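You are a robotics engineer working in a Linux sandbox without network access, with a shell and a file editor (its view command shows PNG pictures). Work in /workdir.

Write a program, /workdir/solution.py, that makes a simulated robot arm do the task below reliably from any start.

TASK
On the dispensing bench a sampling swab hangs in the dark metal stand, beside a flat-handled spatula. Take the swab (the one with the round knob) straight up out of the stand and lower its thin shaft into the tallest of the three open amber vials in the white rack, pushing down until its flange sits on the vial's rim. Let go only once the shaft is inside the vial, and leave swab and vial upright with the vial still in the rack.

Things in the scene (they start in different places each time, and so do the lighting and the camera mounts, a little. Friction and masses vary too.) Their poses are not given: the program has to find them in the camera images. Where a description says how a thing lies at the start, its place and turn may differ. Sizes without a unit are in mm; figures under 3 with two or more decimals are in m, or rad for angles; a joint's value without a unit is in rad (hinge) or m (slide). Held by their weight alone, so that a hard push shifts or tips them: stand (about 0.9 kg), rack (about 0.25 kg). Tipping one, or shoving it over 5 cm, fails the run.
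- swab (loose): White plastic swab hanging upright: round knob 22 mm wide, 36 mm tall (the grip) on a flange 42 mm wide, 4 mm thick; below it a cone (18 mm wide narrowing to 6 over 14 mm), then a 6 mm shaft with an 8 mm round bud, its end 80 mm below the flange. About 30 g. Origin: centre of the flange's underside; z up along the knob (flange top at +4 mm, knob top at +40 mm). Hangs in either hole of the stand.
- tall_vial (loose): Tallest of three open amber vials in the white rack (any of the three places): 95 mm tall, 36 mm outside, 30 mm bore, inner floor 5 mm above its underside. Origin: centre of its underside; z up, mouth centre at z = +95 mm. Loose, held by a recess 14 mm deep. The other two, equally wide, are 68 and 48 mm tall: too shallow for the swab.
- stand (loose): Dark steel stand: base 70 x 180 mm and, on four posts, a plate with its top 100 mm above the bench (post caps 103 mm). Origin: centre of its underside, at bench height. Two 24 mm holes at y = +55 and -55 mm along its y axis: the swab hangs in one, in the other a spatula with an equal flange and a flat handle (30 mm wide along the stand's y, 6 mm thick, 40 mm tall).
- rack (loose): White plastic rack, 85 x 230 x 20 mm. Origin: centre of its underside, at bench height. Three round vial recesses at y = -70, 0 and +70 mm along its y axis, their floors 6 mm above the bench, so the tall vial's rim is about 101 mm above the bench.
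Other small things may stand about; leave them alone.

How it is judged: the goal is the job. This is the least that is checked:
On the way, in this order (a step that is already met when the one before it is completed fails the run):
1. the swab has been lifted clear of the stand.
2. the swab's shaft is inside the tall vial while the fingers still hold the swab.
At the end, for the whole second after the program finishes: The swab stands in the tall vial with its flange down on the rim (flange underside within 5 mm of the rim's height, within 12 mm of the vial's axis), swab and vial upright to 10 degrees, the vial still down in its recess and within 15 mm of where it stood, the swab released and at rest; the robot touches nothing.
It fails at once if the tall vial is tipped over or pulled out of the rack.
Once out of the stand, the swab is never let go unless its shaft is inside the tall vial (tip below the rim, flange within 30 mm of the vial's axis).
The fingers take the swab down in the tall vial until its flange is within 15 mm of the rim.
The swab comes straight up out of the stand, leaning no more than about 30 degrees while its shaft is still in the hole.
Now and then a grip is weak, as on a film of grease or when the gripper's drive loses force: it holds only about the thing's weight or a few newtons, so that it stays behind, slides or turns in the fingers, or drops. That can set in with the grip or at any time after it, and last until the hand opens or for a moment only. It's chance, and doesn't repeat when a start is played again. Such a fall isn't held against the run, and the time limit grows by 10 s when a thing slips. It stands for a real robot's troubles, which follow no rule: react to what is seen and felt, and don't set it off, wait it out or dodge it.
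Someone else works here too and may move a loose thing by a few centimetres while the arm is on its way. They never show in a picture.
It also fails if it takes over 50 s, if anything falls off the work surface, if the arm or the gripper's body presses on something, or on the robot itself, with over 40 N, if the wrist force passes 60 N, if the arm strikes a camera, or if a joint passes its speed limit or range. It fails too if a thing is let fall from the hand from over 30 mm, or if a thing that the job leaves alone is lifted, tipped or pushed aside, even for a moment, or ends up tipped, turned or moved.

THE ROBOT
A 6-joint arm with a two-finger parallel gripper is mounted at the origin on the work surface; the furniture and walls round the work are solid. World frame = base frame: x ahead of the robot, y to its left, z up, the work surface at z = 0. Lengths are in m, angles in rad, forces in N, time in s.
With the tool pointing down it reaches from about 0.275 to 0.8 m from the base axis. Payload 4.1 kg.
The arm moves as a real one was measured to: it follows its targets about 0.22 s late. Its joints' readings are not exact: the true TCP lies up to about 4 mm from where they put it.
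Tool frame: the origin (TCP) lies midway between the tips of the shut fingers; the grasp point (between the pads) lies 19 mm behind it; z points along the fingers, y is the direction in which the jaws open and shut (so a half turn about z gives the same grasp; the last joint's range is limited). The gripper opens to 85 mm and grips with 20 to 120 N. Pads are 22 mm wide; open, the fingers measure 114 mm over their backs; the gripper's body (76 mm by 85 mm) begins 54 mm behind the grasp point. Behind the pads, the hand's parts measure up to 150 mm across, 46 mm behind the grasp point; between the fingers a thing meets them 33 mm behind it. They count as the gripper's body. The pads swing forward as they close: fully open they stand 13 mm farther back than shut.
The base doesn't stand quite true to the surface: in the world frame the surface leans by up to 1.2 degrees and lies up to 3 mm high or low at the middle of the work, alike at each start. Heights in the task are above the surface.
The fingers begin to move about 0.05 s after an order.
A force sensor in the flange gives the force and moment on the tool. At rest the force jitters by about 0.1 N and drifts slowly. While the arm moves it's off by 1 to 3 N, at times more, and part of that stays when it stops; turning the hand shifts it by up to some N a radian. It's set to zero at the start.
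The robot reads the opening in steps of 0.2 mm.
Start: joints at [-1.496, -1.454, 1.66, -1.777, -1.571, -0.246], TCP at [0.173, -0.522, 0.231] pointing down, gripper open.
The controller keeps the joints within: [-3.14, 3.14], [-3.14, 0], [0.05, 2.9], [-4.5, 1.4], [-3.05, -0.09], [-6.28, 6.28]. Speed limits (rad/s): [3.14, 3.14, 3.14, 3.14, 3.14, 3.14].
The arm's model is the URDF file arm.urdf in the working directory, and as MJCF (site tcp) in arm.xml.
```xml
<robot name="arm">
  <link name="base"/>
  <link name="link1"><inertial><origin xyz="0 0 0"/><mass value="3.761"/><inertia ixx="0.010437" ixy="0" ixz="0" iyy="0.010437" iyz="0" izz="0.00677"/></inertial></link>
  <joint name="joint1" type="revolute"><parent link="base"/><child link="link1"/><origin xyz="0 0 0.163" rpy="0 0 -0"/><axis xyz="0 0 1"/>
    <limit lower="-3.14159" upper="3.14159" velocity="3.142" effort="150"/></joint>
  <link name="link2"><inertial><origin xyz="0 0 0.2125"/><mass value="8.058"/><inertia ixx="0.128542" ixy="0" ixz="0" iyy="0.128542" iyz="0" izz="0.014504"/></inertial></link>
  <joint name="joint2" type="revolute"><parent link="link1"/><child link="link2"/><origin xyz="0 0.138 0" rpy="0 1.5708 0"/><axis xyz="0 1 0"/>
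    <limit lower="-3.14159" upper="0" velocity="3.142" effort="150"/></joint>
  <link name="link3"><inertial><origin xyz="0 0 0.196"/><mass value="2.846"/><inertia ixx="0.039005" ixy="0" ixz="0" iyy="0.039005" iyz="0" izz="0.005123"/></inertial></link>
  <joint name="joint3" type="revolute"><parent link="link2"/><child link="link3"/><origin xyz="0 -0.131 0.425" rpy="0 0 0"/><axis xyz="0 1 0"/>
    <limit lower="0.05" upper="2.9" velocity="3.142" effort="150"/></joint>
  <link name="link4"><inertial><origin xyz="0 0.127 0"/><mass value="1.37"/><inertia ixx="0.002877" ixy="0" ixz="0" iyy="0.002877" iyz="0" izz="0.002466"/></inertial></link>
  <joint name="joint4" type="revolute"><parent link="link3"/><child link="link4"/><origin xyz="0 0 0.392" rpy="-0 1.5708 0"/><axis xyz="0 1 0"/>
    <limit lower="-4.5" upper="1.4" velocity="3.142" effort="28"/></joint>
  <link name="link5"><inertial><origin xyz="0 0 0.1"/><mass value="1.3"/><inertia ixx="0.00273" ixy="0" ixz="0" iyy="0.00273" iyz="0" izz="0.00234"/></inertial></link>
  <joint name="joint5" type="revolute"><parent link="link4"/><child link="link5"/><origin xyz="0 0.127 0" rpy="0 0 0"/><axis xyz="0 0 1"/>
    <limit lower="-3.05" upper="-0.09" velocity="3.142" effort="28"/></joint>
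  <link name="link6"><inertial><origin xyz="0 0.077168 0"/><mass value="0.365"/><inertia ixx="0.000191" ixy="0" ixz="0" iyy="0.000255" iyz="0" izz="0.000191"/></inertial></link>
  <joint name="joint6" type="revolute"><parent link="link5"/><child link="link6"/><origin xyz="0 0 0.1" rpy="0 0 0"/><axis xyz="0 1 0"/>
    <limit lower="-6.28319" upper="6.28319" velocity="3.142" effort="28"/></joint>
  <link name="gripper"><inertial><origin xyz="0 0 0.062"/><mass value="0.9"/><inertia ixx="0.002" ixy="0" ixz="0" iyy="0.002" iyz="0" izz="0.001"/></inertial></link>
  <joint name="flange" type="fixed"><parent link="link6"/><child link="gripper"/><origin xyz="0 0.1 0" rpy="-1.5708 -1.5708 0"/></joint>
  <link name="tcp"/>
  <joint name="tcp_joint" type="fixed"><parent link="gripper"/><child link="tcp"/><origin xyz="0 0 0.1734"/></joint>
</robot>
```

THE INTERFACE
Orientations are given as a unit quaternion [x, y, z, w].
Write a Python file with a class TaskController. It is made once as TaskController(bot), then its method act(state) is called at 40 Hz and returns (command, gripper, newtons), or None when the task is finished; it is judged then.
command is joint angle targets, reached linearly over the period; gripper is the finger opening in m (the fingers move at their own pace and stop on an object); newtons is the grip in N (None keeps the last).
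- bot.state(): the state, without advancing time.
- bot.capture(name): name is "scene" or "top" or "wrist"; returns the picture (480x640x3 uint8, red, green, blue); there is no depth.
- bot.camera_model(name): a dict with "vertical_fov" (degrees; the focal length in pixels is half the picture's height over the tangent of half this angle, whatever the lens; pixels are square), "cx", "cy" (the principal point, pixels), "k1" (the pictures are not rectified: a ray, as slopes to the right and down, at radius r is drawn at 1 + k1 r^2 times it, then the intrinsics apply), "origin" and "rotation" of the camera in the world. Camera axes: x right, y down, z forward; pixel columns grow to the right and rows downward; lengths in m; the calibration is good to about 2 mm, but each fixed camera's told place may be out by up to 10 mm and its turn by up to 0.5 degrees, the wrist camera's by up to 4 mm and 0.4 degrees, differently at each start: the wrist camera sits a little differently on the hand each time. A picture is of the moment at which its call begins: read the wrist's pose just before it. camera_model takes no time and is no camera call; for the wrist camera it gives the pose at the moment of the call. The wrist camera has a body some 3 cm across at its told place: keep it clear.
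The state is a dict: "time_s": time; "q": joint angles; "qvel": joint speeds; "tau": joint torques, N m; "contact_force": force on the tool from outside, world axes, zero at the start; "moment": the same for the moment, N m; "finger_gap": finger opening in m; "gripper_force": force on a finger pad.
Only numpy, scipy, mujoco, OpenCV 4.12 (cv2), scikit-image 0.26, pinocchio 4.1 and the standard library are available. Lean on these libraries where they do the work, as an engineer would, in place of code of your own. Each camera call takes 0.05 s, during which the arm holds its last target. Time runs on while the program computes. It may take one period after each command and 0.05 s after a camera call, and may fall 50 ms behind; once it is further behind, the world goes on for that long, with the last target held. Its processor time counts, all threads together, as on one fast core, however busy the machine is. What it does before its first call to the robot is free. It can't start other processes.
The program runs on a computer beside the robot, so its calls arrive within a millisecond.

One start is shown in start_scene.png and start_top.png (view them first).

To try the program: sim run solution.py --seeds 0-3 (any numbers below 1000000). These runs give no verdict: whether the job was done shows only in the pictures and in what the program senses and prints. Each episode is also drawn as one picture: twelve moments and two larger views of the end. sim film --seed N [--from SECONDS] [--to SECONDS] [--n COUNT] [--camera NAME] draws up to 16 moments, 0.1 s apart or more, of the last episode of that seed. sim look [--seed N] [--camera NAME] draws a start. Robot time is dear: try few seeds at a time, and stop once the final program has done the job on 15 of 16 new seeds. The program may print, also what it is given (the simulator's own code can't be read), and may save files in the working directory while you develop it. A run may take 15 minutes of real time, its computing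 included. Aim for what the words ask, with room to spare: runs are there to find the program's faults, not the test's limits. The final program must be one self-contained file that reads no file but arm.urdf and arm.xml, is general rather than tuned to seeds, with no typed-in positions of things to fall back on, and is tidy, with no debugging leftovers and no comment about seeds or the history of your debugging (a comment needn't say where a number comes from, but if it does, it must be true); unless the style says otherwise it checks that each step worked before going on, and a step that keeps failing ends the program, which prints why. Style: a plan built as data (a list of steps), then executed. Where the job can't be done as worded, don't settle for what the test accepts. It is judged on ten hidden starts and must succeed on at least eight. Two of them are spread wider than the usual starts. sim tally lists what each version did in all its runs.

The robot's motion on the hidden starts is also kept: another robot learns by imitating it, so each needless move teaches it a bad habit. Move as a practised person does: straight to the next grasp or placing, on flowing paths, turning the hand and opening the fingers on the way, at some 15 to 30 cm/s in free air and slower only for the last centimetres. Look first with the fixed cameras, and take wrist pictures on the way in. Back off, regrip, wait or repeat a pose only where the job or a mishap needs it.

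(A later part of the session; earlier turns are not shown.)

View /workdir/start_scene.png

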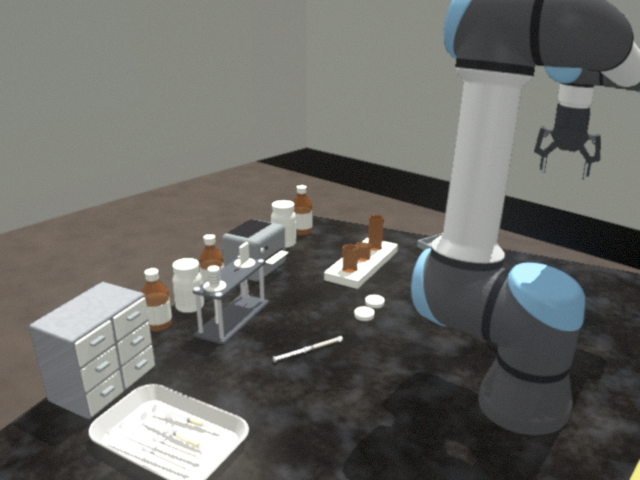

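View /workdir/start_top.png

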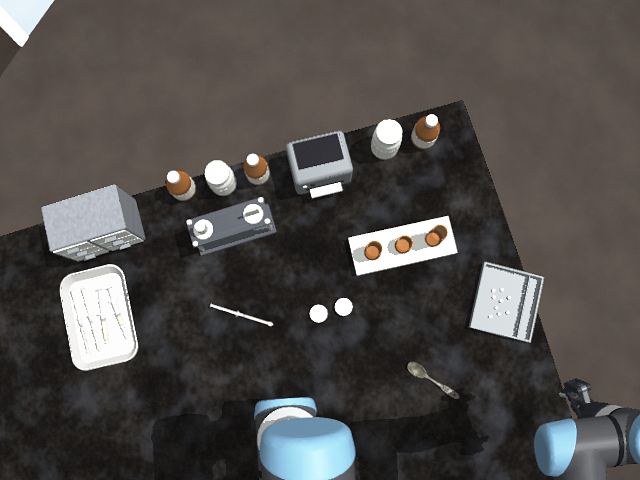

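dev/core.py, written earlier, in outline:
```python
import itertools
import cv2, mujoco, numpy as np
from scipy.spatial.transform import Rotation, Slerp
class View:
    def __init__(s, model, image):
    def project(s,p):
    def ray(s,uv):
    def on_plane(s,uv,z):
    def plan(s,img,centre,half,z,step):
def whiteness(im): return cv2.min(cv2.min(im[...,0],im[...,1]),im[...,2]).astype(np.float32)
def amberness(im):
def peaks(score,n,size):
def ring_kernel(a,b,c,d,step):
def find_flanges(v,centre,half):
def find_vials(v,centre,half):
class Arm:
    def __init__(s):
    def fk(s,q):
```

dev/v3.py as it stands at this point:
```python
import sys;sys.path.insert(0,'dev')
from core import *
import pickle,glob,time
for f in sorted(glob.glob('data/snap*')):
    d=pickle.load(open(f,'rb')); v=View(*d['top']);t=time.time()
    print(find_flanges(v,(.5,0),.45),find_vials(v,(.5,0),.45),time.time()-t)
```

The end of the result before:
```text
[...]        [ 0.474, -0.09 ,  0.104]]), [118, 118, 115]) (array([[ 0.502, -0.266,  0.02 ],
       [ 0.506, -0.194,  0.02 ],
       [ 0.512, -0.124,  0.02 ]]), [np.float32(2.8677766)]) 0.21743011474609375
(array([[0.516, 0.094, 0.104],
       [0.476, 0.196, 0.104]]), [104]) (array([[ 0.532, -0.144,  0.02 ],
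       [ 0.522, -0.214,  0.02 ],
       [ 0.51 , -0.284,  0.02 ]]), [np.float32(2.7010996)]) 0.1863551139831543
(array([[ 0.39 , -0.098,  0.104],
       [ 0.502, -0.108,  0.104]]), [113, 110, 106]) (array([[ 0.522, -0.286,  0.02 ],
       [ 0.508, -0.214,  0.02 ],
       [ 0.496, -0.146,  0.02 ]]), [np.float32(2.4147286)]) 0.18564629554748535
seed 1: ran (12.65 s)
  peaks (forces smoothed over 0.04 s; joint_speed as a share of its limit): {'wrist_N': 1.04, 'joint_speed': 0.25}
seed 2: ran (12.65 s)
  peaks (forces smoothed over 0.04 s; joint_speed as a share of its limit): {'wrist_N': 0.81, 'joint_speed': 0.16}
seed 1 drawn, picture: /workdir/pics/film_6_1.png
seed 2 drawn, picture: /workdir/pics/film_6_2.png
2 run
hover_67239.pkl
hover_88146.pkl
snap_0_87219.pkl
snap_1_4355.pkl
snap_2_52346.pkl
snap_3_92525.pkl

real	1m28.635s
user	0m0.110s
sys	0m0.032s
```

```bash
cd /workdir; cat > dev/sheet.py <<'E'
import sys,pickle,cv2,numpy as np
log,pics=pickle.load(open(sys.argv[1],'rb'))[:2]
W=[p for p in pics if p[0]=='wrist']
idx=eval(sys.argv[2]) if len(sys.argv)>2 else range(len(W))
sc=float(sys.argv[3]) if len(sys.argv)>3 else .5
n=int(3/sc)
ims=[cv2.putText(cv2.resize(W[i][3],None,fx=sc,fy=sc,interpolation=cv2.INTER_AREA),f"{i} {W[i][1]['time_s']:.2f}",(5,20),0,.6,(0,255,0),2) for i in idx]
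while len(ims)%n: ims.append(ims[0]*0)
cv2.imwrite('m.png',np.vstack([np.hstack(ims[i:i+n]) for i in range(0,len(ims),n)])[...,::-1])
E
ls -lt data; python3 dev/sheet.py $(ls -tr data/hover*|head -1)
```

View /workdir/m.png

```text
total 74224
-rw-r--r-- 1 agent agent 32463164 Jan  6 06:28 hover_67239.pkl
-rw-r--r-- 1 agent agent 32463164 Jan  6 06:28 hover_88146.pkl
-rw-r--r-- 1 agent agent  2766133 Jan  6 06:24 snap_3_92525.pkl
-rw-r--r-- 1 agent agent  2766133 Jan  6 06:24 snap_2_52346.pkl
-rw-r--r-- 1 agent agent  2766133 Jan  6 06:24 snap_1_4355.pkl
-rw-r--r-- 1 agent agent  2766133 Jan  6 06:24 snap_0_87219.pkl
```

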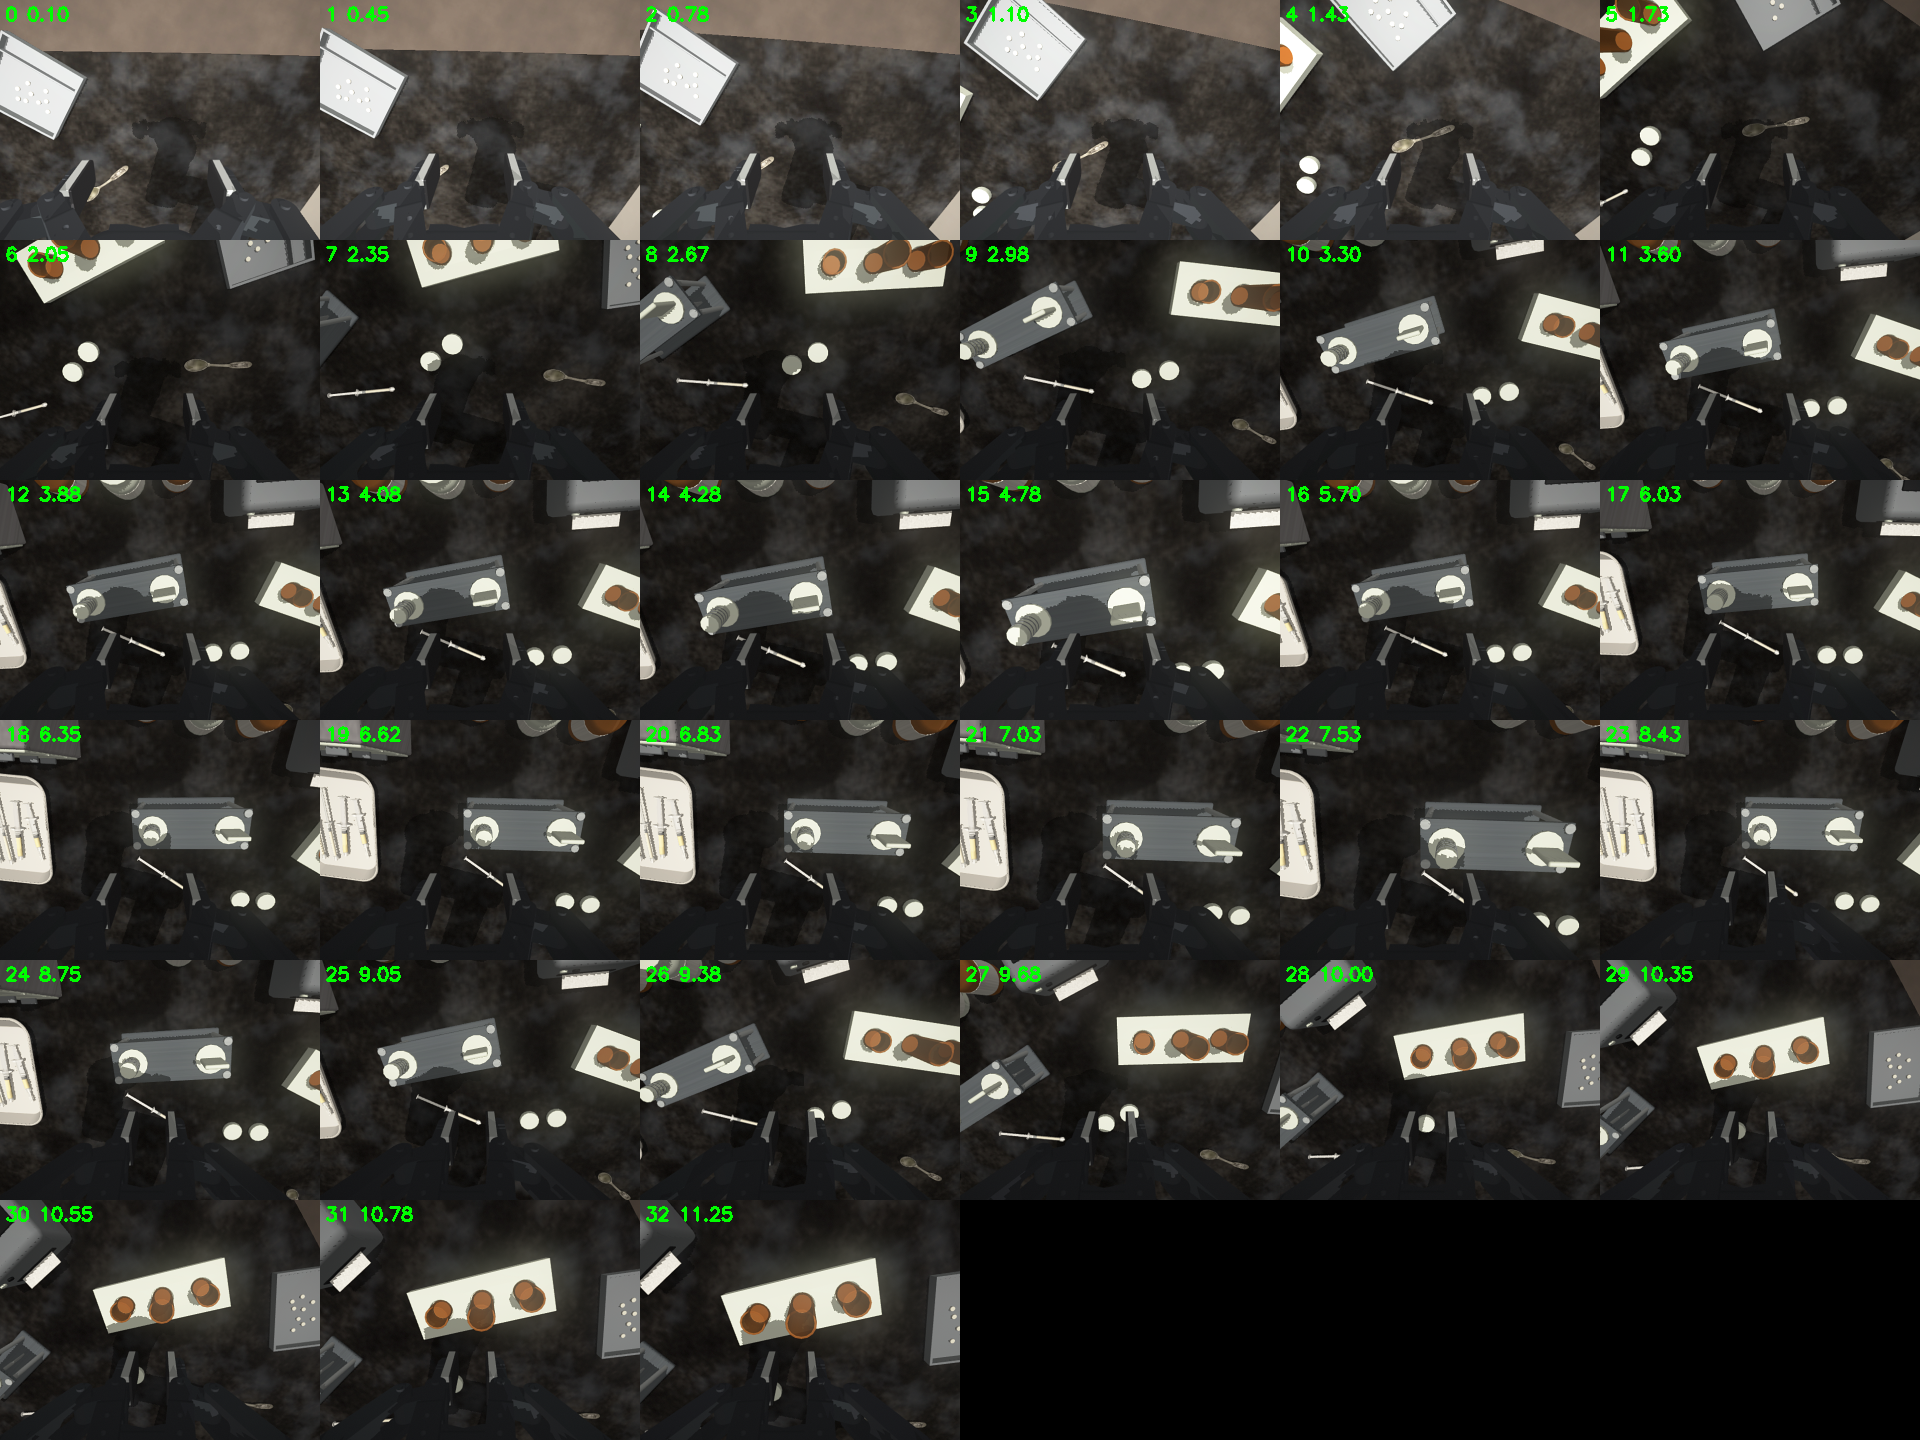

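```bash
cd /workdir; cat > dev/v4.py <<'E'
import sys;sys.path.insert(0,'dev')
from core import *
import pickle
log,pics=pickle.load(open('data/hover_88146.pkl','rb'))
W=[p for p in pics if p[0]=='wrist']
def crop(i,x,y): return cv2.resize(W[i][3][y:y+200,x:x+320],None,fx=3,fy=3,interpolation=cv2.INTER_CUBIC)
cv2.imwrite('m.png',np.vstack([np.hstack([crop(15,80,160),crop(22,260,140)]),np.hstack([crop(10,60,100),crop(32,160,110)]),np.hstack([crop(0,90,280),crop(22,150,280)])])[...,::-1])
t=np.array([s['time_s'] for s,r in log[:-1] if r]);q=np.array([s['q'] for s,r in log[:-1] if r]);c=np.array([r[0] for s,r in log[:-1] if r])
T=np.arange(0,t[-1],.001)
tt=np.ravel(np.c_[t,t+.0249]);cc=np.stack([np.vstack([c[:1],c[:-1]]),c],1).reshape(-1,6)
from scipy.signal import lfilter
res=[]
for d in np.arange(0,.24,.01):
  for tau in np.arange(.005,.22,.01):
   for o in (1,2):
    e=0
    for j in (0,1,2):
        u=np.interp(T-d,tt,cc[:,j])-c[0,j];a=np.exp(-.001/tau)
        for _ in range(o):u=lfilter([1-a],[1,-a],u)
        e+=np.mean((np.interp(t,T,u)+c[0,j]-q[:,j])**2)
    res.append((e**.5,d,tau,o))
print(sorted(res)[:5])
for s,r in log[:-1:12]: print(round(s['time_s'],2),s['contact_force'].round(2),s['finger_gap'],s['gripper_force'])
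E
python3 dev/v4.py
```

View /workdir/m.png

```text
[(np.float64(0.0018609969733388687), np.float64(0.04), np.float64(0.09499999999999999), 2), (np.float64(0.002045591417743887), np.float64(0.06), np.float64(0.08499999999999999), 2), (np.float64(0.002404493448947616), np.float64(0.02), np.float64(0.10499999999999998), 2), (np.float64(0.0026931519466909864), np.float64(0.08), np.float64(0.075), 2), (np.float64(0.0027764602918508995), np.float64(0.1), np.float64(0.12499999999999999), 1)]
0.0 [0. 0. 0.] 0.085413 0.0
0.45 [-0.38 -0.15  0.21] 0.051759 0.0
0.85 [ 0.01 -0.04 -0.01] 0.050055 0.0
1.2 [ 0.82  1.04 -0.14] 0.050055 0.0
1.55 [0.04 0.17 0.05] 0.050055 0.0
1.9 [1.49 1.45 0.71] 0.050055 0.0
2.25 [ 2.54  2.88 -0.51] 0.050055 0.0
2.6 [1.16 3.89 0.19] 0.050055 0.0
2.95 [0.53 3.78 0.26] 0.050055 0.0
3.3 [ 1.04  4.87 -0.29] 0.050055 0.0
3.7 [ 1.16  5.07 -0.67] 0.050055 0.0
4.05 [1.2  5.75 1.12] 0.050055 0.0
4.45 [1.1  5.   0.11] 0.050055 0.0
4.75 [1.28 5.62 0.51] 0.050055 0.0
5.1 [ 1.35  5.78 -1.09] 0.050055 0.0
5.4 [ 1.04  4.8  -0.06] 0.050055 0.0
5.7 [ 1.23  4.29 -0.27] 0.050055 0.0
6.1 [ 0.63  6.14 -0.1 ] 0.050055 0.0
6.45 [ 1.04  6.02 -0.22] 0.050055 0.0
6.8 [0.66 6.32 0.35] 0.050055 0.0
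7.2 [ 0.33  5.91 -0.15] 0.050055 0.0
7.5 [0.41 6.1  0.62] 0.050055 0.0
7.85 [ 0.31  6.37 -1.04] 0.050055 0.0
8.15 [0.99 5.72 0.29] 0.050055 0.0
8.5 [ 0.94  6.28 -0.03] 0.021939 0.0
8.85 [1.41 5.01 0.28] 0.021939 0.0
9.2 [1.7  6.55 0.63] 0.021939 0.0
9.55 [2.02 5.49 0.38] 0.021939 0.0
9.9 [1.47 3.42 0.01] 0.021939 0.0
10.25 [1.77 3.04 0.45] 0.021939 0.0
10.65 [ 1.76  3.12 -0.26] 0.021939 0.0
11.0 [1.8  2.78 0.09] 0.021939 0.0
```

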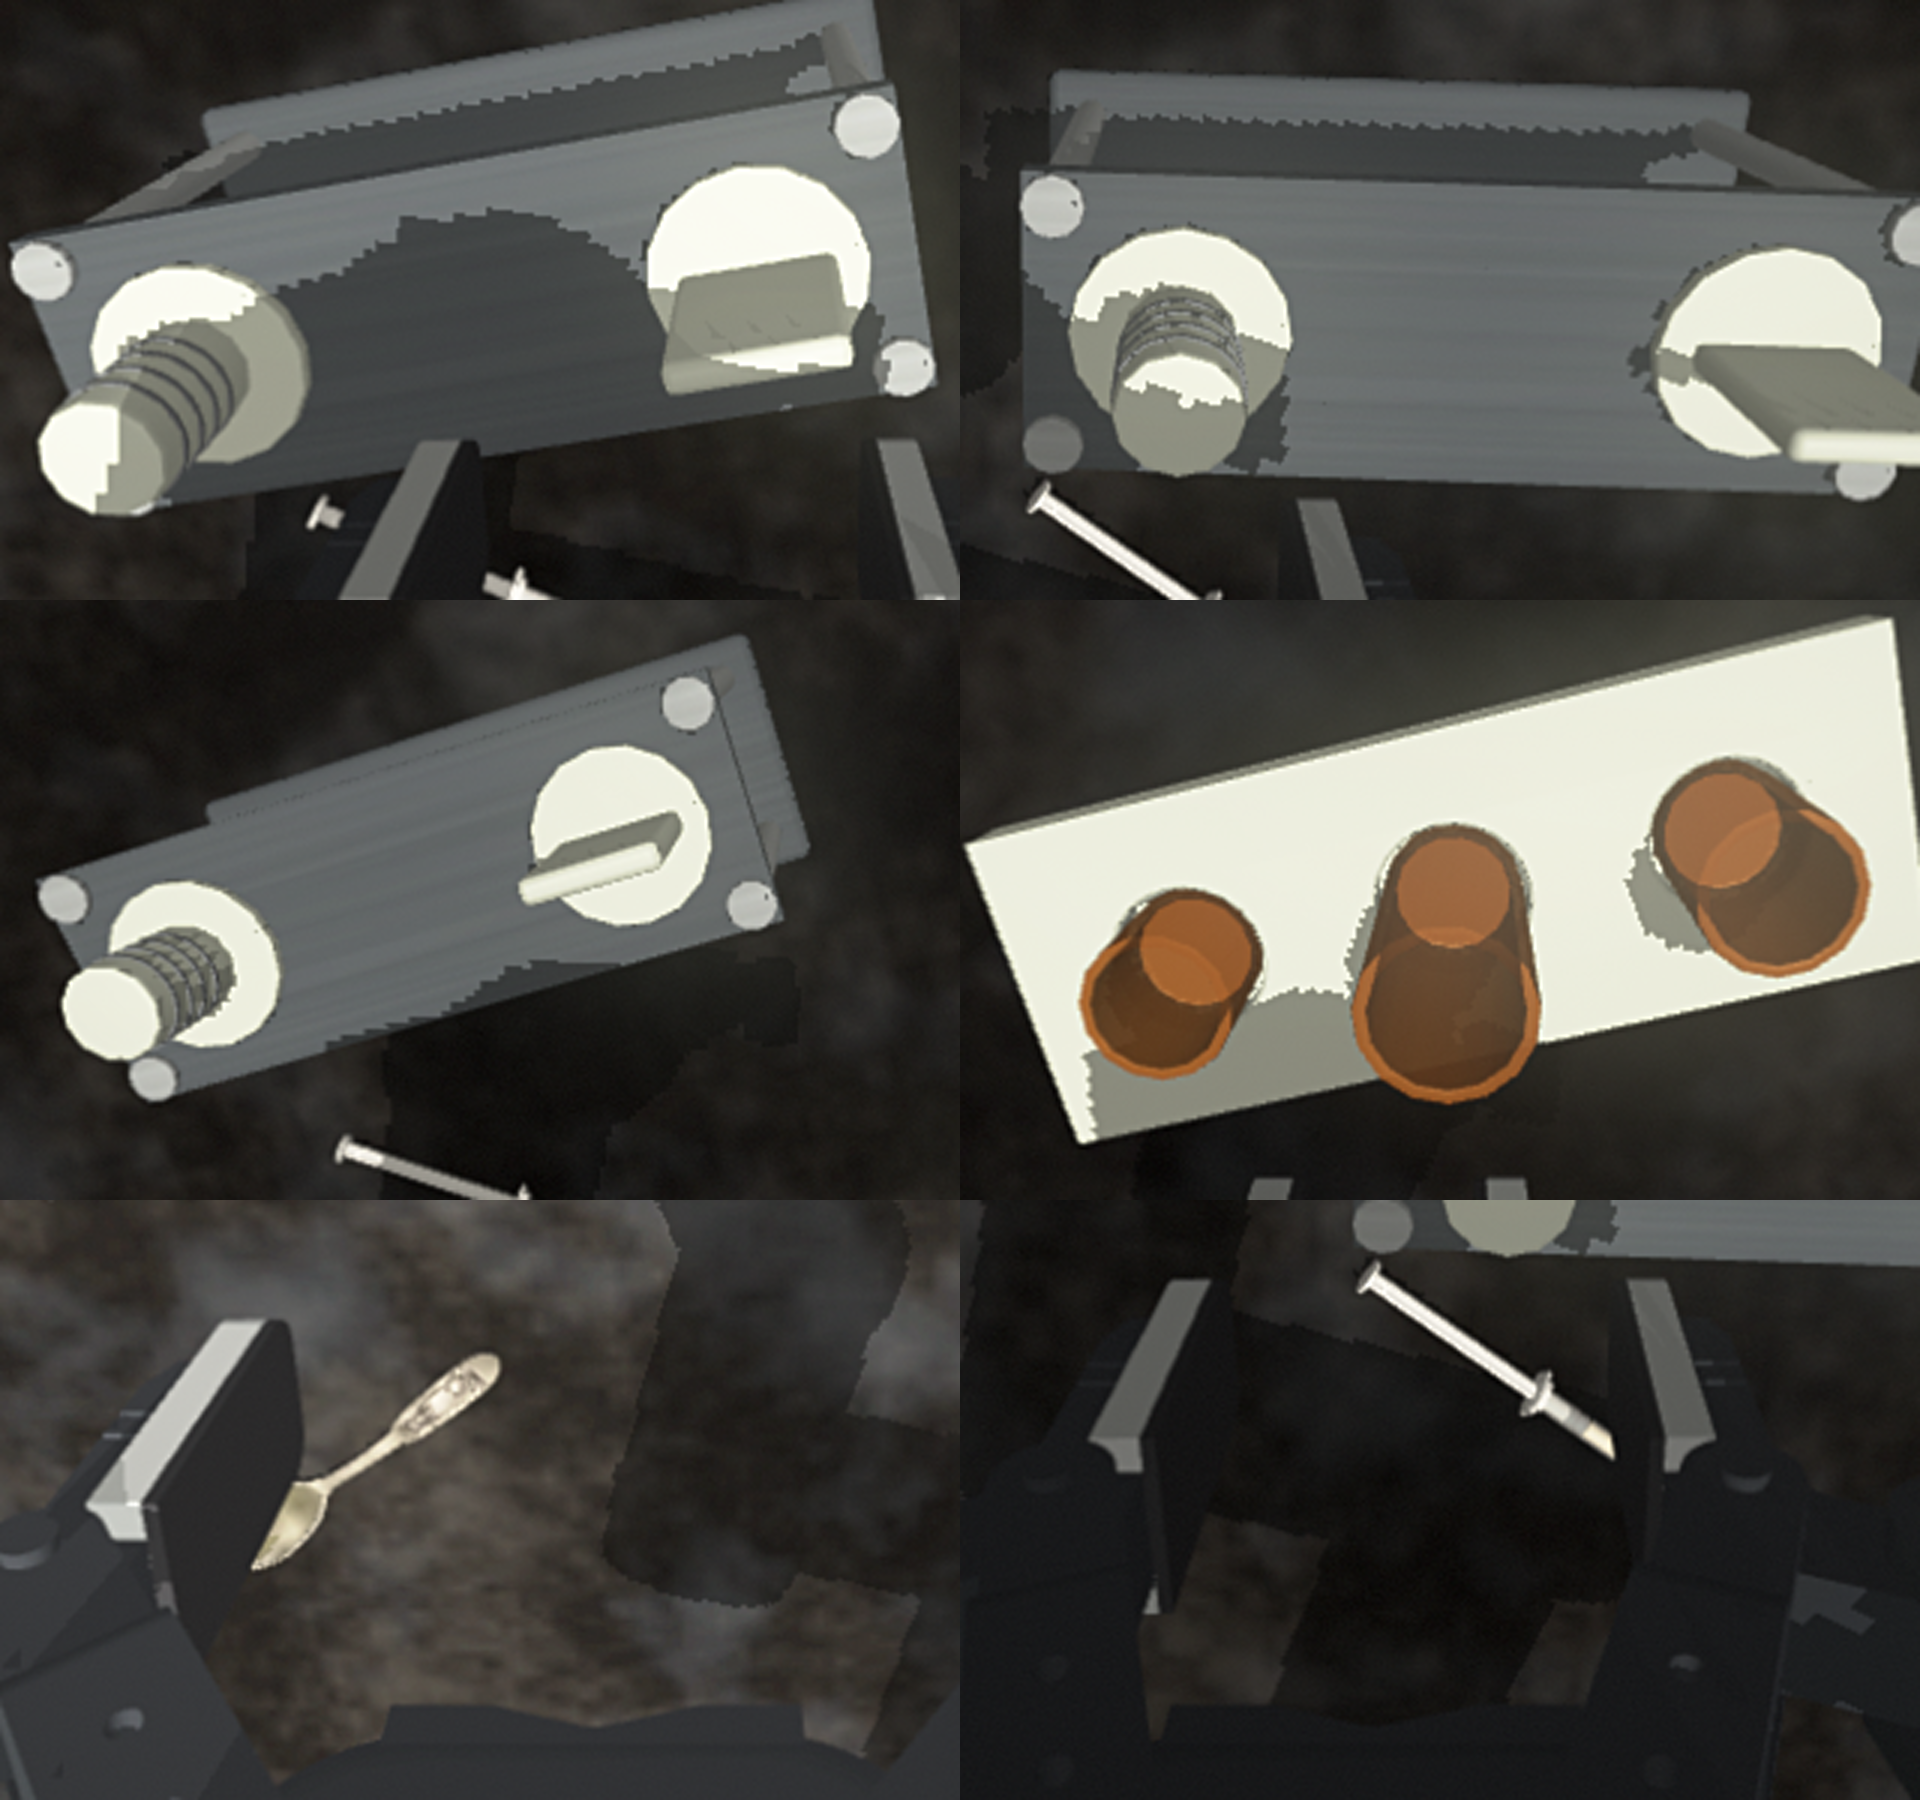

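```bash
cd /workdir; cat > dev/vision.py <<'E'
"""Take the swab out of its stand and seat it in the tallest vial.

The fixed cameras give the rough places of stand and rack. The wrist camera,
calibrated on the fingertips, follows them on the way in and watches the swab
in the hand. The job itself is the list PLAN at the end of the file.
"""
import itertools
from dataclasses import dataclass

import cv2
import mujoco
import numpy as np
from scipy.spatial.transform import Rotation

cv2.setNumThreads(1)

UP = np.array([0.0, 0.0, 1.0])


# ------------------------------------------------------------------ geometry

@dataclass
class Pose:
    p: np.ndarray
    R: np.ndarray

    def __call__(self, points):
        return points @ self.R.T + self.p

    def __matmul__(self, other):
        return Pose(self(other.p), self.R @ other.R)

    def inv(self):
        return Pose(-self.p @ self.R, self.R.T)


def turn(rotvec):
    return Rotation.from_rotvec(rotvec).as_matrix()


def upright(p, yaw=0.0):
    return Pose(np.array(p, float), turn(yaw * UP))


def along(p, y_axis):
    """Upright pose at p whose y axis has the given heading."""
    return upright(p, np.arctan2(-y_axis[0], y_axis[1]))


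def norm(v):
    return float(np.linalg.norm(v))


def lathe(*profile):
    """Vertices of a convex solid of revolution, from (radius, z) pairs."""
    a = np.linspace(0, 2 * np.pi, 32, endpoint=False)
    return np.vstack([np.c_[r * np.cos(a), r * np.sin(a), np.full(len(a), z)] for r, z in profile])


def box(xs, ys, zs):
    return np.array(list(itertools.product(xs, ys, zs)), float)


# Things are lists of convex parts, each in the thing's own frame.
PLATE_Z, RIM_Z, RACK_Z = 0.100, 0.101, 0.020
SHAFT_LENGTH, KNOB_TOP, FLANGE_TOP = 0.080, 0.040, 0.004
FLANGE = lathe((0.021, 0), (0.021, FLANGE_TOP))
KNOB = lathe((0.011, FLANGE_TOP), (0.011, KNOB_TOP))
SHAFT = lathe((0.003, 0), (0.003, -0.076))
BUD = lathe((0.0028, -0.0732), (0.004, -0.076), (0.0028, -0.0788), (0.0005, -SHAFT_LENGTH))
CONE = lathe((0.009, 0), (0.003, -0.014))
HANDLE = box((-0.003, 0.003), (-0.015, 0.015), (FLANGE_TOP, 0.044))
SWAB_HEAD = [FLANGE, KNOB]
SWAB = [FLANGE, KNOB, CONE, SHAFT, BUD]
SPATULA_HEAD = [FLANGE, HANDLE]
HOLE_SPACING = 0.110
POST_CAPS = box((-0.024, 0.024), (-0.079, 0.079), (0.0,))
RECESS_Y = (-0.070, 0.0, 0.070)
VIAL_ORDERS = list(itertools.permutations((RIM_Z, 0.074, 0.054)))
VIAL_RADIUS, RIM_RADIUS = 0.018, 0.0165


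def vials(order):
    return [lathe((VIAL_RADIUS, RACK_Z), (VIAL_RADIUS, top)) + (0, y, 0)
            for y, top in zip(RECESS_Y, order)]


# -------------------------------------------------------------------- vision

class View:
    """A picture together with the camera that took it."""

    def __init__(self, model, image):
        self.image = image
        self.pose = Pose(np.array(model["origin"], float),
                         Rotation.from_quat(model["rotation"]).as_matrix())
        self.focal = image.shape[0] / 2 / np.tan(np.radians(model["vertical_fov"]) / 2)
        self.centre = np.array([model["cx"], model["cy"]])
        self.k1 = model["k1"]
        red, green, blue = (c.astype(np.float32) for c in cv2.split(image))
        self.white = cv2.sqrt(cv2.min(cv2.min(red, green), blue) + 10)
        self.orange = (red - blue) / 12
        self.amber = np.clip((red - blue) / (red + blue + 30) * 6 - 1.2, 0, 1)

    def project(self, points):
        c = (points - self.pose.p) @ self.pose.R
        slope = c[..., :2] / np.maximum(c[..., 2:], 1e-3)
        r2 = np.minimum(slope[..., :1] ** 2 + slope[..., 1:] ** 2, 1.5)
        return self.centre + self.focal * slope * (1 + self.k1 * r2)

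    def on_plane(self, pixel, z):
        slope = drawn = (pixel - self.centre) / self.focal
        for _ in range(6):
            slope = drawn / (1 + self.k1 * (slope @ slope))
        ray = self.pose.R @ np.append(slope, 1.0)
        return self.pose.p + ray * (z - self.pose.p[2]) / ray[2]

    def inside(self, pixels, margin=0):
        size = np.array(self.image.shape[1::-1])
        return np.all((pixels >= margin) & (pixels < size - margin), axis=-1)

    def sample(self, channel, pixels):
        return cv2.remap(channel, pixels.astype(np.float32), None, cv2.INTER_LINEAR,
                         borderMode=cv2.BORDER_REPLICATE)

    def plan(self, channel, centre, half):
        """The channel redrawn on the level plane through centre, and each cell's place."""
        a = np.arange(-half, half, CELL)
        grid = np.stack(np.meshgrid(a, a, [0.0], indexing="ij"), -1)[:, :, 0] + centre
        return self.sample(channel, self.project(grid)), grid


CELL = 0.002
WORKSPACE, WORKSPACE_HALF = np.array([0.42, 0.0, 0.0]), 0.48


def spots(plan, inner, outer):
    """Contrast of a ring of radii `inner` against one of radii `outer`, for every cell."""
    n = int(outer[1] / CELL) + 1
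    r = np.hypot(*np.mgrid[-n:n + 1, -n:n + 1]) * CELL
    a, b = ((r >= lo) & (r <= hi) for lo, hi in (inner, outer))
    return cv2.filter2D(plan, -1, (a / a.sum() - b / b.sum()).astype(np.float32))


def peaks(score, count):
    top = (score == cv2.dilate(score, np.ones((11, 11), np.uint8))) & (score > 0.2 * score.max())
    rows, cols = np.nonzero(top)
    best = np.argsort(-score[rows, cols])[:count]
    return rows[best], cols[best]


def pairs(points, spacing, tolerance):
    gap = np.linalg.norm(points[:, None] - points, axis=-1)
    return np.argwhere(np.triu(np.abs(gap - spacing) < tolerance))


def outline(view, parts, occluders=(), spacing=3.0):
    """Points in space along the visible silhouette of convex parts, and their outward pixel normals."""
    hulls = []
    for part in [*parts, *occluders]:
        pixels = view.project(part)
        corner = cv2.convexHull(pixels.astype(np.float32), returnPoints=False)[:, 0]
        corner = np.append(corner, corner[0])
        side = np.diff(pixels[corner], axis=0)
        length = np.maximum(np.linalg.norm(side, axis=1), 1e-6)
        hulls.append((part[corner], pixels[corner[:-1]], side[:, ::-1] * (1, -1) / length[:, None], length))
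    points, normals = [], []
    for k, (corners, _, normal, length) in enumerate(hulls[:len(parts)]):
        ends = np.cumsum(length)
        s = np.arange(0.5, ends[-1], max(spacing, ends[-1] / 100))
        i = np.searchsorted(ends, s)
        point = corners[i + 1] + ((ends[i] - s) / length[i])[:, None] * (corners[i] - corners[i + 1])
        pixel = view.project(point)
        seen = view.inside(pixel, 3)
        for _, start, out, _ in hulls[:k] + hulls[k + 1:]:
            seen &= (pixel @ out.T - (start * out).sum(1)).max(1) > 1.5
        points.append(point[seen])
        normals.append(normal[i][seen])
    return np.vstack(points), np.vstack(normals)


EDGE = np.array([1, 1, 0, -1, -1]) / 2


def edge_offsets(view, channel, points, normals, reach, kernel=EDGE, least=0.8):
    """How far along each normal the kernel answers best, in pixels, and whether it answers at all."""
    pad = len(kernel) // 2
    steps = np.arange(-2 * reach - 1 - pad, 2 * reach + 2 + pad) / 2
    profile = view.sample(channel, view.project(points)[:, None] + steps[:, None] * normals[:, None])
    answer = np.lib.stride_tricks.sliding_window_view(profile, len(kernel), axis=1) @ kernel
    steps = steps[pad + 1:-pad - 1]
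    before, here, after = answer[:, :-2], answer[:, 1:-1], answer[:, 2:]
    merit = np.where((here >= before) & (here >= after) & (here > least),
                     np.minimum(here, 3 * least) * (1 - 0.5 * np.abs(steps) / reach), 0)
    at = np.arange(len(points)), merit.argmax(1)
    bend = np.maximum(2 * here[at] - before[at] - after[at], 1e-6)
    return steps[at[1]] + np.clip((after[at] - before[at]) / bend, -1, 1) / 4, merit[at] > 0


def fit(view, channel, contour, prior, sigma, reaches=(8, 4, 2), **edge):
    """Pull contour(pose) onto the picture's edges.

    sigma is the prior's uncertainty: three shifts and three turns in the thing's own frame.
    Returns the pose and the share of the contour that lies on an edge.
    """
    sigma = np.asarray(sigma, float)
    x, pose, support = np.zeros(6), prior, 0.0
    for reach in reaches:
        points, normals = contour(pose)
        if len(points) < 15:
            return prior, 0.0
        offset, found = edge_offsets(view, channel, points, normals, reach, **edge)
        motions = [np.broadcast_to(a, points.shape) for a in prior.R.T]
        motions += [np.cross(a, points - pose.p) for a in prior.R.T]
        moved = view.project(points + 1e-5 * np.array(motions)) - view.project(points)
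        J = (moved * normals).sum(-1).T / 1e-5 * sigma
        step = np.zeros(6)
        for scale in reach * np.array([1.0, 0.5, 0.3, 0.2, 0.2]):
            weight = 0.5 * found / (1 + ((offset - J @ step) / scale) ** 2) ** 2
            step = np.linalg.solve(J.T * weight @ J + np.eye(6), J.T * weight @ offset - x)
        x = x + step
        pose = prior @ Pose((x * sigma)[:3], turn((x * sigma)[3:]))
        support = np.mean(found & (np.abs(offset - J @ step) < 1.0))
    return pose, support


def silhouette(view, parts, occluders=()):
    return lambda pose: outline(view, [pose(part) for part in parts], occluders)


def find_flanges(view, centre, half):
    """Places of the two flanges on the stand: white discs between four post caps. None if unseen."""
    plan, grid = view.plan(np.log(view.white), np.array([*centre[:2], PLATE_Z + FLANGE_TOP]), half)
    discs = grid[peaks(spots(plan, (0.014, 0.020), (0.023, 0.027)), 60)]
    if len(discs) < 2:
        return None
    inner, outer = (view.sample(view.white, view.project(discs[:, None] + lathe((r, 0))))
                    for r in (0.018, 0.025))
    roundness = np.mean(inner > 1.1 * outer, axis=1)
    caps = cv2.dilate(spots(plan, (0, 0.004), (0.007, 0.009)), np.ones((5, 5), np.uint8))
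    best, places = 1.15, None
    for a, b in pairs(discs, HOLE_SPACING, 0.010):
        cells = (along((discs[a] + discs[b]) / 2, discs[b] - discs[a])(POST_CAPS) - grid[0, 0]) / CELL
        cap = view.sample(caps, cells[None, :, 1::-1])
        score = min(roundness[a], roundness[b]) + np.clip(cap / 0.2, 0, 1).mean()
        if score > best:
            best, places = score, discs[[a, b]] - FLANGE_TOP * UP
    return places


def knob_evidence(view, places):
    """Positive if the round knob is at the first place and the flat handle at the second."""
    evidence = 0.0
    for place, sign in zip(places, (1, -1)):
        for head, vote in ((SWAB_HEAD, sign), (SPATULA_HEAD, -sign)):
            pose, _ = fit(view, view.white, silhouette(view, head), along(place, places[1] - places[0]),
                          (0.003, 0.003, 0.003, 0, 0, 0), (4, 2))
            points, normals = outline(view, [pose(head[1])], spacing=1.0)
            if len(points):
                rising, falling = (edge_offsets(view, view.white, points, normals, 1, k, 0.5)[1]
                                   for k in (EDGE, -EDGE))
                evidence += vote * np.mean(rising | falling)
    return evidence


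def find_rack(view):
    """Rough pose of the rack: three amber spots in a row, on white. None if unseen."""
    plan, grid = view.plan(view.amber, WORKSPACE + RACK_Z * UP, WORKSPACE_HALF)
    blobs = grid[peaks(spots(plan, (0, 0.017), (0.022, 0.034)), 20)]
    border = box((-0.034, 0.034), np.linspace(-0.1, 0.1, 9), (RACK_Z,))
    best, rack = 0.0, None
    for a, b in pairs(blobs, 0.146, 0.020):
        middle = (blobs[a] + blobs[b]) / 2
        if np.linalg.norm(blobs - middle, axis=1).min() < 0.018:
            pose = along(middle - RACK_Z * UP, blobs[b] - blobs[a])
            score = view.sample(view.white, view.project(pose(border))[None]).mean()
            if score > best:
                best, rack = score, pose
    return rack


def match_vials(view, rack, reach):
    """Slide the vials' silhouettes over the amber in the picture, for each order they may stand in.

    Returns each order's score (1 is a perfect match) and the rack's pose that goes with it.
    """
    anchor = rack(0.05 * UP)
    per_metre = view.focal / norm(anchor - view.pose.p)
    zoom = min(1.0, 600 / per_metre)
    drawn = [[view.project(rack(v)) * zoom for v in vials(order)] for order in VIAL_ORDERS]
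    corner = np.min(drawn, axis=(0, 1, 2)) - 4
    size = np.minimum(np.max(drawn, axis=(0, 1, 2)) + 4 - corner, 400).astype(int)
    slack = int(reach * per_metre * zoom)
    window = cv2.warpAffine(view.amber, np.c_[zoom * np.eye(2), slack - corner], tuple(size + 2 * slack))
    masks = np.zeros((len(drawn), size[1], size[0]), np.uint8)
    for mask, shapes in zip(masks, drawn):
        for shape in shapes:
            cv2.fillConvexPoly(mask, cv2.convexHull(((shape - corner) * 16).astype(np.int32)), 1, shift=4)
    around = cv2.dilate(masks.max(0), np.ones((5, 5), np.uint8)).astype(np.float32)
    amber = cv2.matchTemplate(window, around, cv2.TM_CCORR)
    scores, poses = [], []
    for mask in masks:
        overlap = cv2.matchTemplate(window, mask.astype(np.float32), cv2.TM_CCORR)
        _, score, _, at = cv2.minMaxLoc(2 * overlap / (amber + float(mask.sum()) + 1))
        found = view.on_plane(view.project(anchor) + (np.array(at) - slack) / zoom, anchor[2])
        scores.append(score)
        poses.append(Pose(rack.p + found - anchor, rack.R))
    return np.array(scores), poses


def fit_rim(view, prior, occluders=()):
    """Fit the bright ring of a vial's rim. Returns the mouth's centre and the support."""
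    ring = lathe((RIM_RADIUS, 0))
    half = max(2, round(0.003 * view.focal / norm(prior - view.pose.p)))
    ridge = np.r_[-np.ones(half), 2 * np.ones(half) * (half / (half | 1)), -np.ones(half)]
    ridge = np.r_[-np.ones(half) / half, 2 * np.ones(half | 1) / (half | 1), -np.ones(half) / half] / 2
    pose, support = fit(view, view.orange, lambda pose: outline(view, [pose(ring)], occluders, 2.0),
                        upright(prior), (0.005, 0.005, 0.006, 0, 0, 0), (6, 3, 2), kernel=ridge, least=0.6)
    return pose.p, support
E
cat > dev/t1.py <<'E'
import sys;sys.path.insert(0,'dev')
from vision import *
import pickle,glob,time
np.set_printoptions(precision=4,suppress=True,linewidth=160)
for f in sorted(glob.glob('data/snap*')):
    d=pickle.load(open(f,'rb')); t=time.process_time();v=View(*d['top']);s=View(*d['scene'])
    F=find_flanges(v,WORKSPACE,WORKSPACE_HALF);t1=time.process_time();e=knob_evidence(v,F);t2=time.process_time()
    r=find_rack(v);a,P=match_vials(v,r,.02);b,_=match_vials(s,P[a.argmax()],.04)
    print(F.ravel(),round(e,2),r.p,r.R[:2,1],a,b,np.diff([t,t1,t2,time.process_time()]))
print(VIAL_ORDERS)
log,pics=pickle.load(open('data/hover_88146.pkl','rb'))
top=View(*pics[0][2:]);F0=find_flanges(top,WORKSPACE,WORKSPACE_HALF);rack=find_rack(top)
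for i,p in enumerate([p for p in pics if p[0]=='wrist']):
    t=time.process_time();v=View(*p[2:])
    if v.inside(v.project(F0),10).all():
        F=find_flanges(v,F0.mean(0),.14)
        if F is None: print(i,'none');continue
        F=F[np.argsort(-F[:,1])];e=knob_evidence(v,F)
        pose,s=fit(v,v.white,silhouette(v,SWAB_HEAD),upright(F[0]),(.005,.005,.006,0,0,0))
        print(i,'swab',F.ravel(),round(e,2),pose.p,round(s,2),round(time.process_time()-t,3))
    if v.inside(v.project(rack(.1*UP)),10).all():
        t=time.process_time();a,P=match_vials(v,rack,.06);o=VIAL_ORDERS[a.argmax()]
        r,s=fit(v,v.amber*5,silhouette(v,vials(o)),P[a.argmax()],(.005,.005,.004,0,0,.1))
        m,s2=fit_rim(v,r(np.array([0,RECESS_Y[np.argmax(o)],RIM_Z])))
        print(i,'rack',a,r.p,round(s,2),m,round(s2,2),round(time.process_time()-t,3))
E
python3 dev/t1.py
```

```text
[0.518 0.24  0.1   0.526 0.13  0.1  ] 0.74 [ 0.604 -0.189  0.   ] [-0.1988  0.98  ] [0.7107 0.7177 0.6994 0.7056 0.6803 0.6807] [0.8041 0.8848 0.7239 0.7982 0.7095 0.7135] [0.0876 0.0136 0.0527]
[0.516 0.004 0.1   0.552 0.108 0.1  ] -0.63 [ 0.508 -0.195  0.   ] [0.0842 0.9964] [0.8471 0.8686 0.8506 0.8762 0.8557 0.8578] [0.6994 0.7956 0.7095 0.9076 0.7215 0.8217] [0.0525 0.0127 0.052 ]
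[0.516 0.094 0.1   0.476 0.196 0.1  ] -0.69 [ 0.521 -0.214  0.   ] [-0.1552 -0.9879] [0.8591 0.8294 0.8689 0.8244 0.8761 0.8507] [0.7147 0.6819 0.8146 0.6879 0.9033 0.7855] [0.0458 0.0128 0.0497]
[0.518 0.216 0.1   0.634 0.236 0.1  ] -0.18 [ 0.509 -0.216  0.   ] [ 0.1826 -0.9832] [0.7917 0.8231 0.7881 0.8318 0.8128 0.8236] [0.5995 0.681  0.6407 0.7945 0.6556 0.7387] [0.0481 0.0123 0.0509]
[(0.101, 0.074, 0.054), (0.101, 0.054, 0.074), (0.074, 0.101, 0.054), (0.074, 0.054, 0.101), (0.054, 0.101, 0.074), (0.054, 0.074, 0.101)]
8 rack [0.5135 0.5911 0.5407 0.5826 0.6177 0.5739] [ 0.5279 -0.2244  0.0006] 0.47 [ 0.5267 -0.221   0.1027] 0.81 0.02
9 swab [0.486 0.183 0.1   0.524 0.083 0.1  ] 1.08 [0.4849 0.1859 0.1017] 0.57 0.028
9 rack [0.3883 0.3754 0.4205 0.3457 0.4053 0.3482] [ 0.5262 -0.2234 -0.0002] 0.35 [ 0.5259 -0.2222  0.1008] 0.39 0.02
10 none
11 swab [0.474 0.193 0.1   0.524 0.085 0.1  ] 0.58 [0.4757 0.1917 0.0984] 0.13 0.028
12 swab [0.486 0.187 0.1   0.524 0.085 0.1  ] 0.84 [0.4831 0.1887 0.0933] 0.68 0.029
13 swab [0.496 0.199 0.1   0.524 0.085 0.1  ] 0.45 [0.4943 0.1983 0.1009] 0.07 0.029
14 swab [0.498 0.199 0.1   0.524 0.085 0.1  ] 0.35 [0.4959 0.199  0.1017] 0.09 0.029
15 swab [0.486 0.189 0.1   0.522 0.085 0.1  ] 0.53 [0.4828 0.1893 0.0926] 0.76 0.03
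16 swab [0.484 0.189 0.1   0.524 0.085 0.1  ] 0.84 [0.4828 0.1889 0.0925] 0.81 0.029
17 swab [0.484 0.189 0.1   0.524 0.085 0.1  ] 0.88 [0.4827 0.1885 0.0926] 0.88 0.029
18 swab [0.486 0.189 0.1   0.524 0.085 0.1  ] 0.84 [0.483  0.1877 0.0929] 0.86 0.031
19 swab [0.486 0.189 0.1   0.524 0.085 0.1  ] 0.78 [0.483  0.1874 0.0927] 0.91 0.028
20 swab [0.486 0.189 0.1   0.524 0.085 0.1  ] 0.64 [0.4829 0.1874 0.0921] 0.87 0.031
21 swab [0.486 0.189 0.1   0.524 0.085 0.1  ] 0.54 [0.4827 0.1875 0.0932] 0.74 0.026
22 swab [0.482 0.189 0.1   0.522 0.085 0.1  ] 0.07 [0.4823 0.1874 0.0919] 0.81 0.026
23 swab [0.486 0.189 0.1   0.524 0.085 0.1  ] 0.63 [0.483  0.1874 0.0928] 0.84 0.027
24 swab [0.486 0.187 0.1   0.524 0.085 0.1  ] 0.89 [0.4828 0.1882 0.092 ] 0.95 0.026
25 swab [0.484 0.187 0.1   0.524 0.085 0.1  ] 1.18 [0.4825 0.1897 0.091 ] 0.85 0.028
26 swab [0.486 0.183 0.1   0.524 0.083 0.1  ] 1.19 [0.4851 0.1856 0.1016] 0.57 0.03
26 rack [0.3947 0.3834 0.4376 0.3771 0.4231 0.3725] [ 0.5259 -0.2229 -0.0005] 0.39 [ 0.5251 -0.2229  0.1007] 0.57 0.021
27 rack [0.51   0.5372 0.5524 0.5131 0.5857 0.5224] [ 0.5249 -0.2231 -0.0004] 0.46 [ 0.5258 -0.2212  0.1017] 0.82 0.014
28 rack [0.5635 0.5747 0.6203 0.5659 0.6492 0.5842] [ 0.5252 -0.2207 -0.0028] 0.47 [ 0.5258 -0.2205  0.101 ] 0.96 0.02
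29 rack [0.6096 0.6097 0.6819 0.6143 0.7195 0.6472] [ 0.5254 -0.2206 -0.002 ] 0.54 [ 0.5258 -0.2202  0.1007] 0.89 0.02
30 rack [0.62   0.6154 0.6983 0.6201 0.7379 0.6588] [ 0.5255 -0.2205 -0.0015] 0.58 [ 0.5258 -0.2201  0.101 ] 0.96 0.02
31 rack [0.6206 0.6107 0.7188 0.6166 0.7569 0.6624] [ 0.5257 -0.2209 -0.0012] 0.51 [ 0.5259 -0.22    0.1017] 0.84 0.021
32 rack [0.6158 0.599  0.7294 0.6072 0.7693 0.6608] [ 0.5259 -0.2211 -0.0008] 0.43 [ 0.5263 -0.22    0.1028] 0.79 0.022
```

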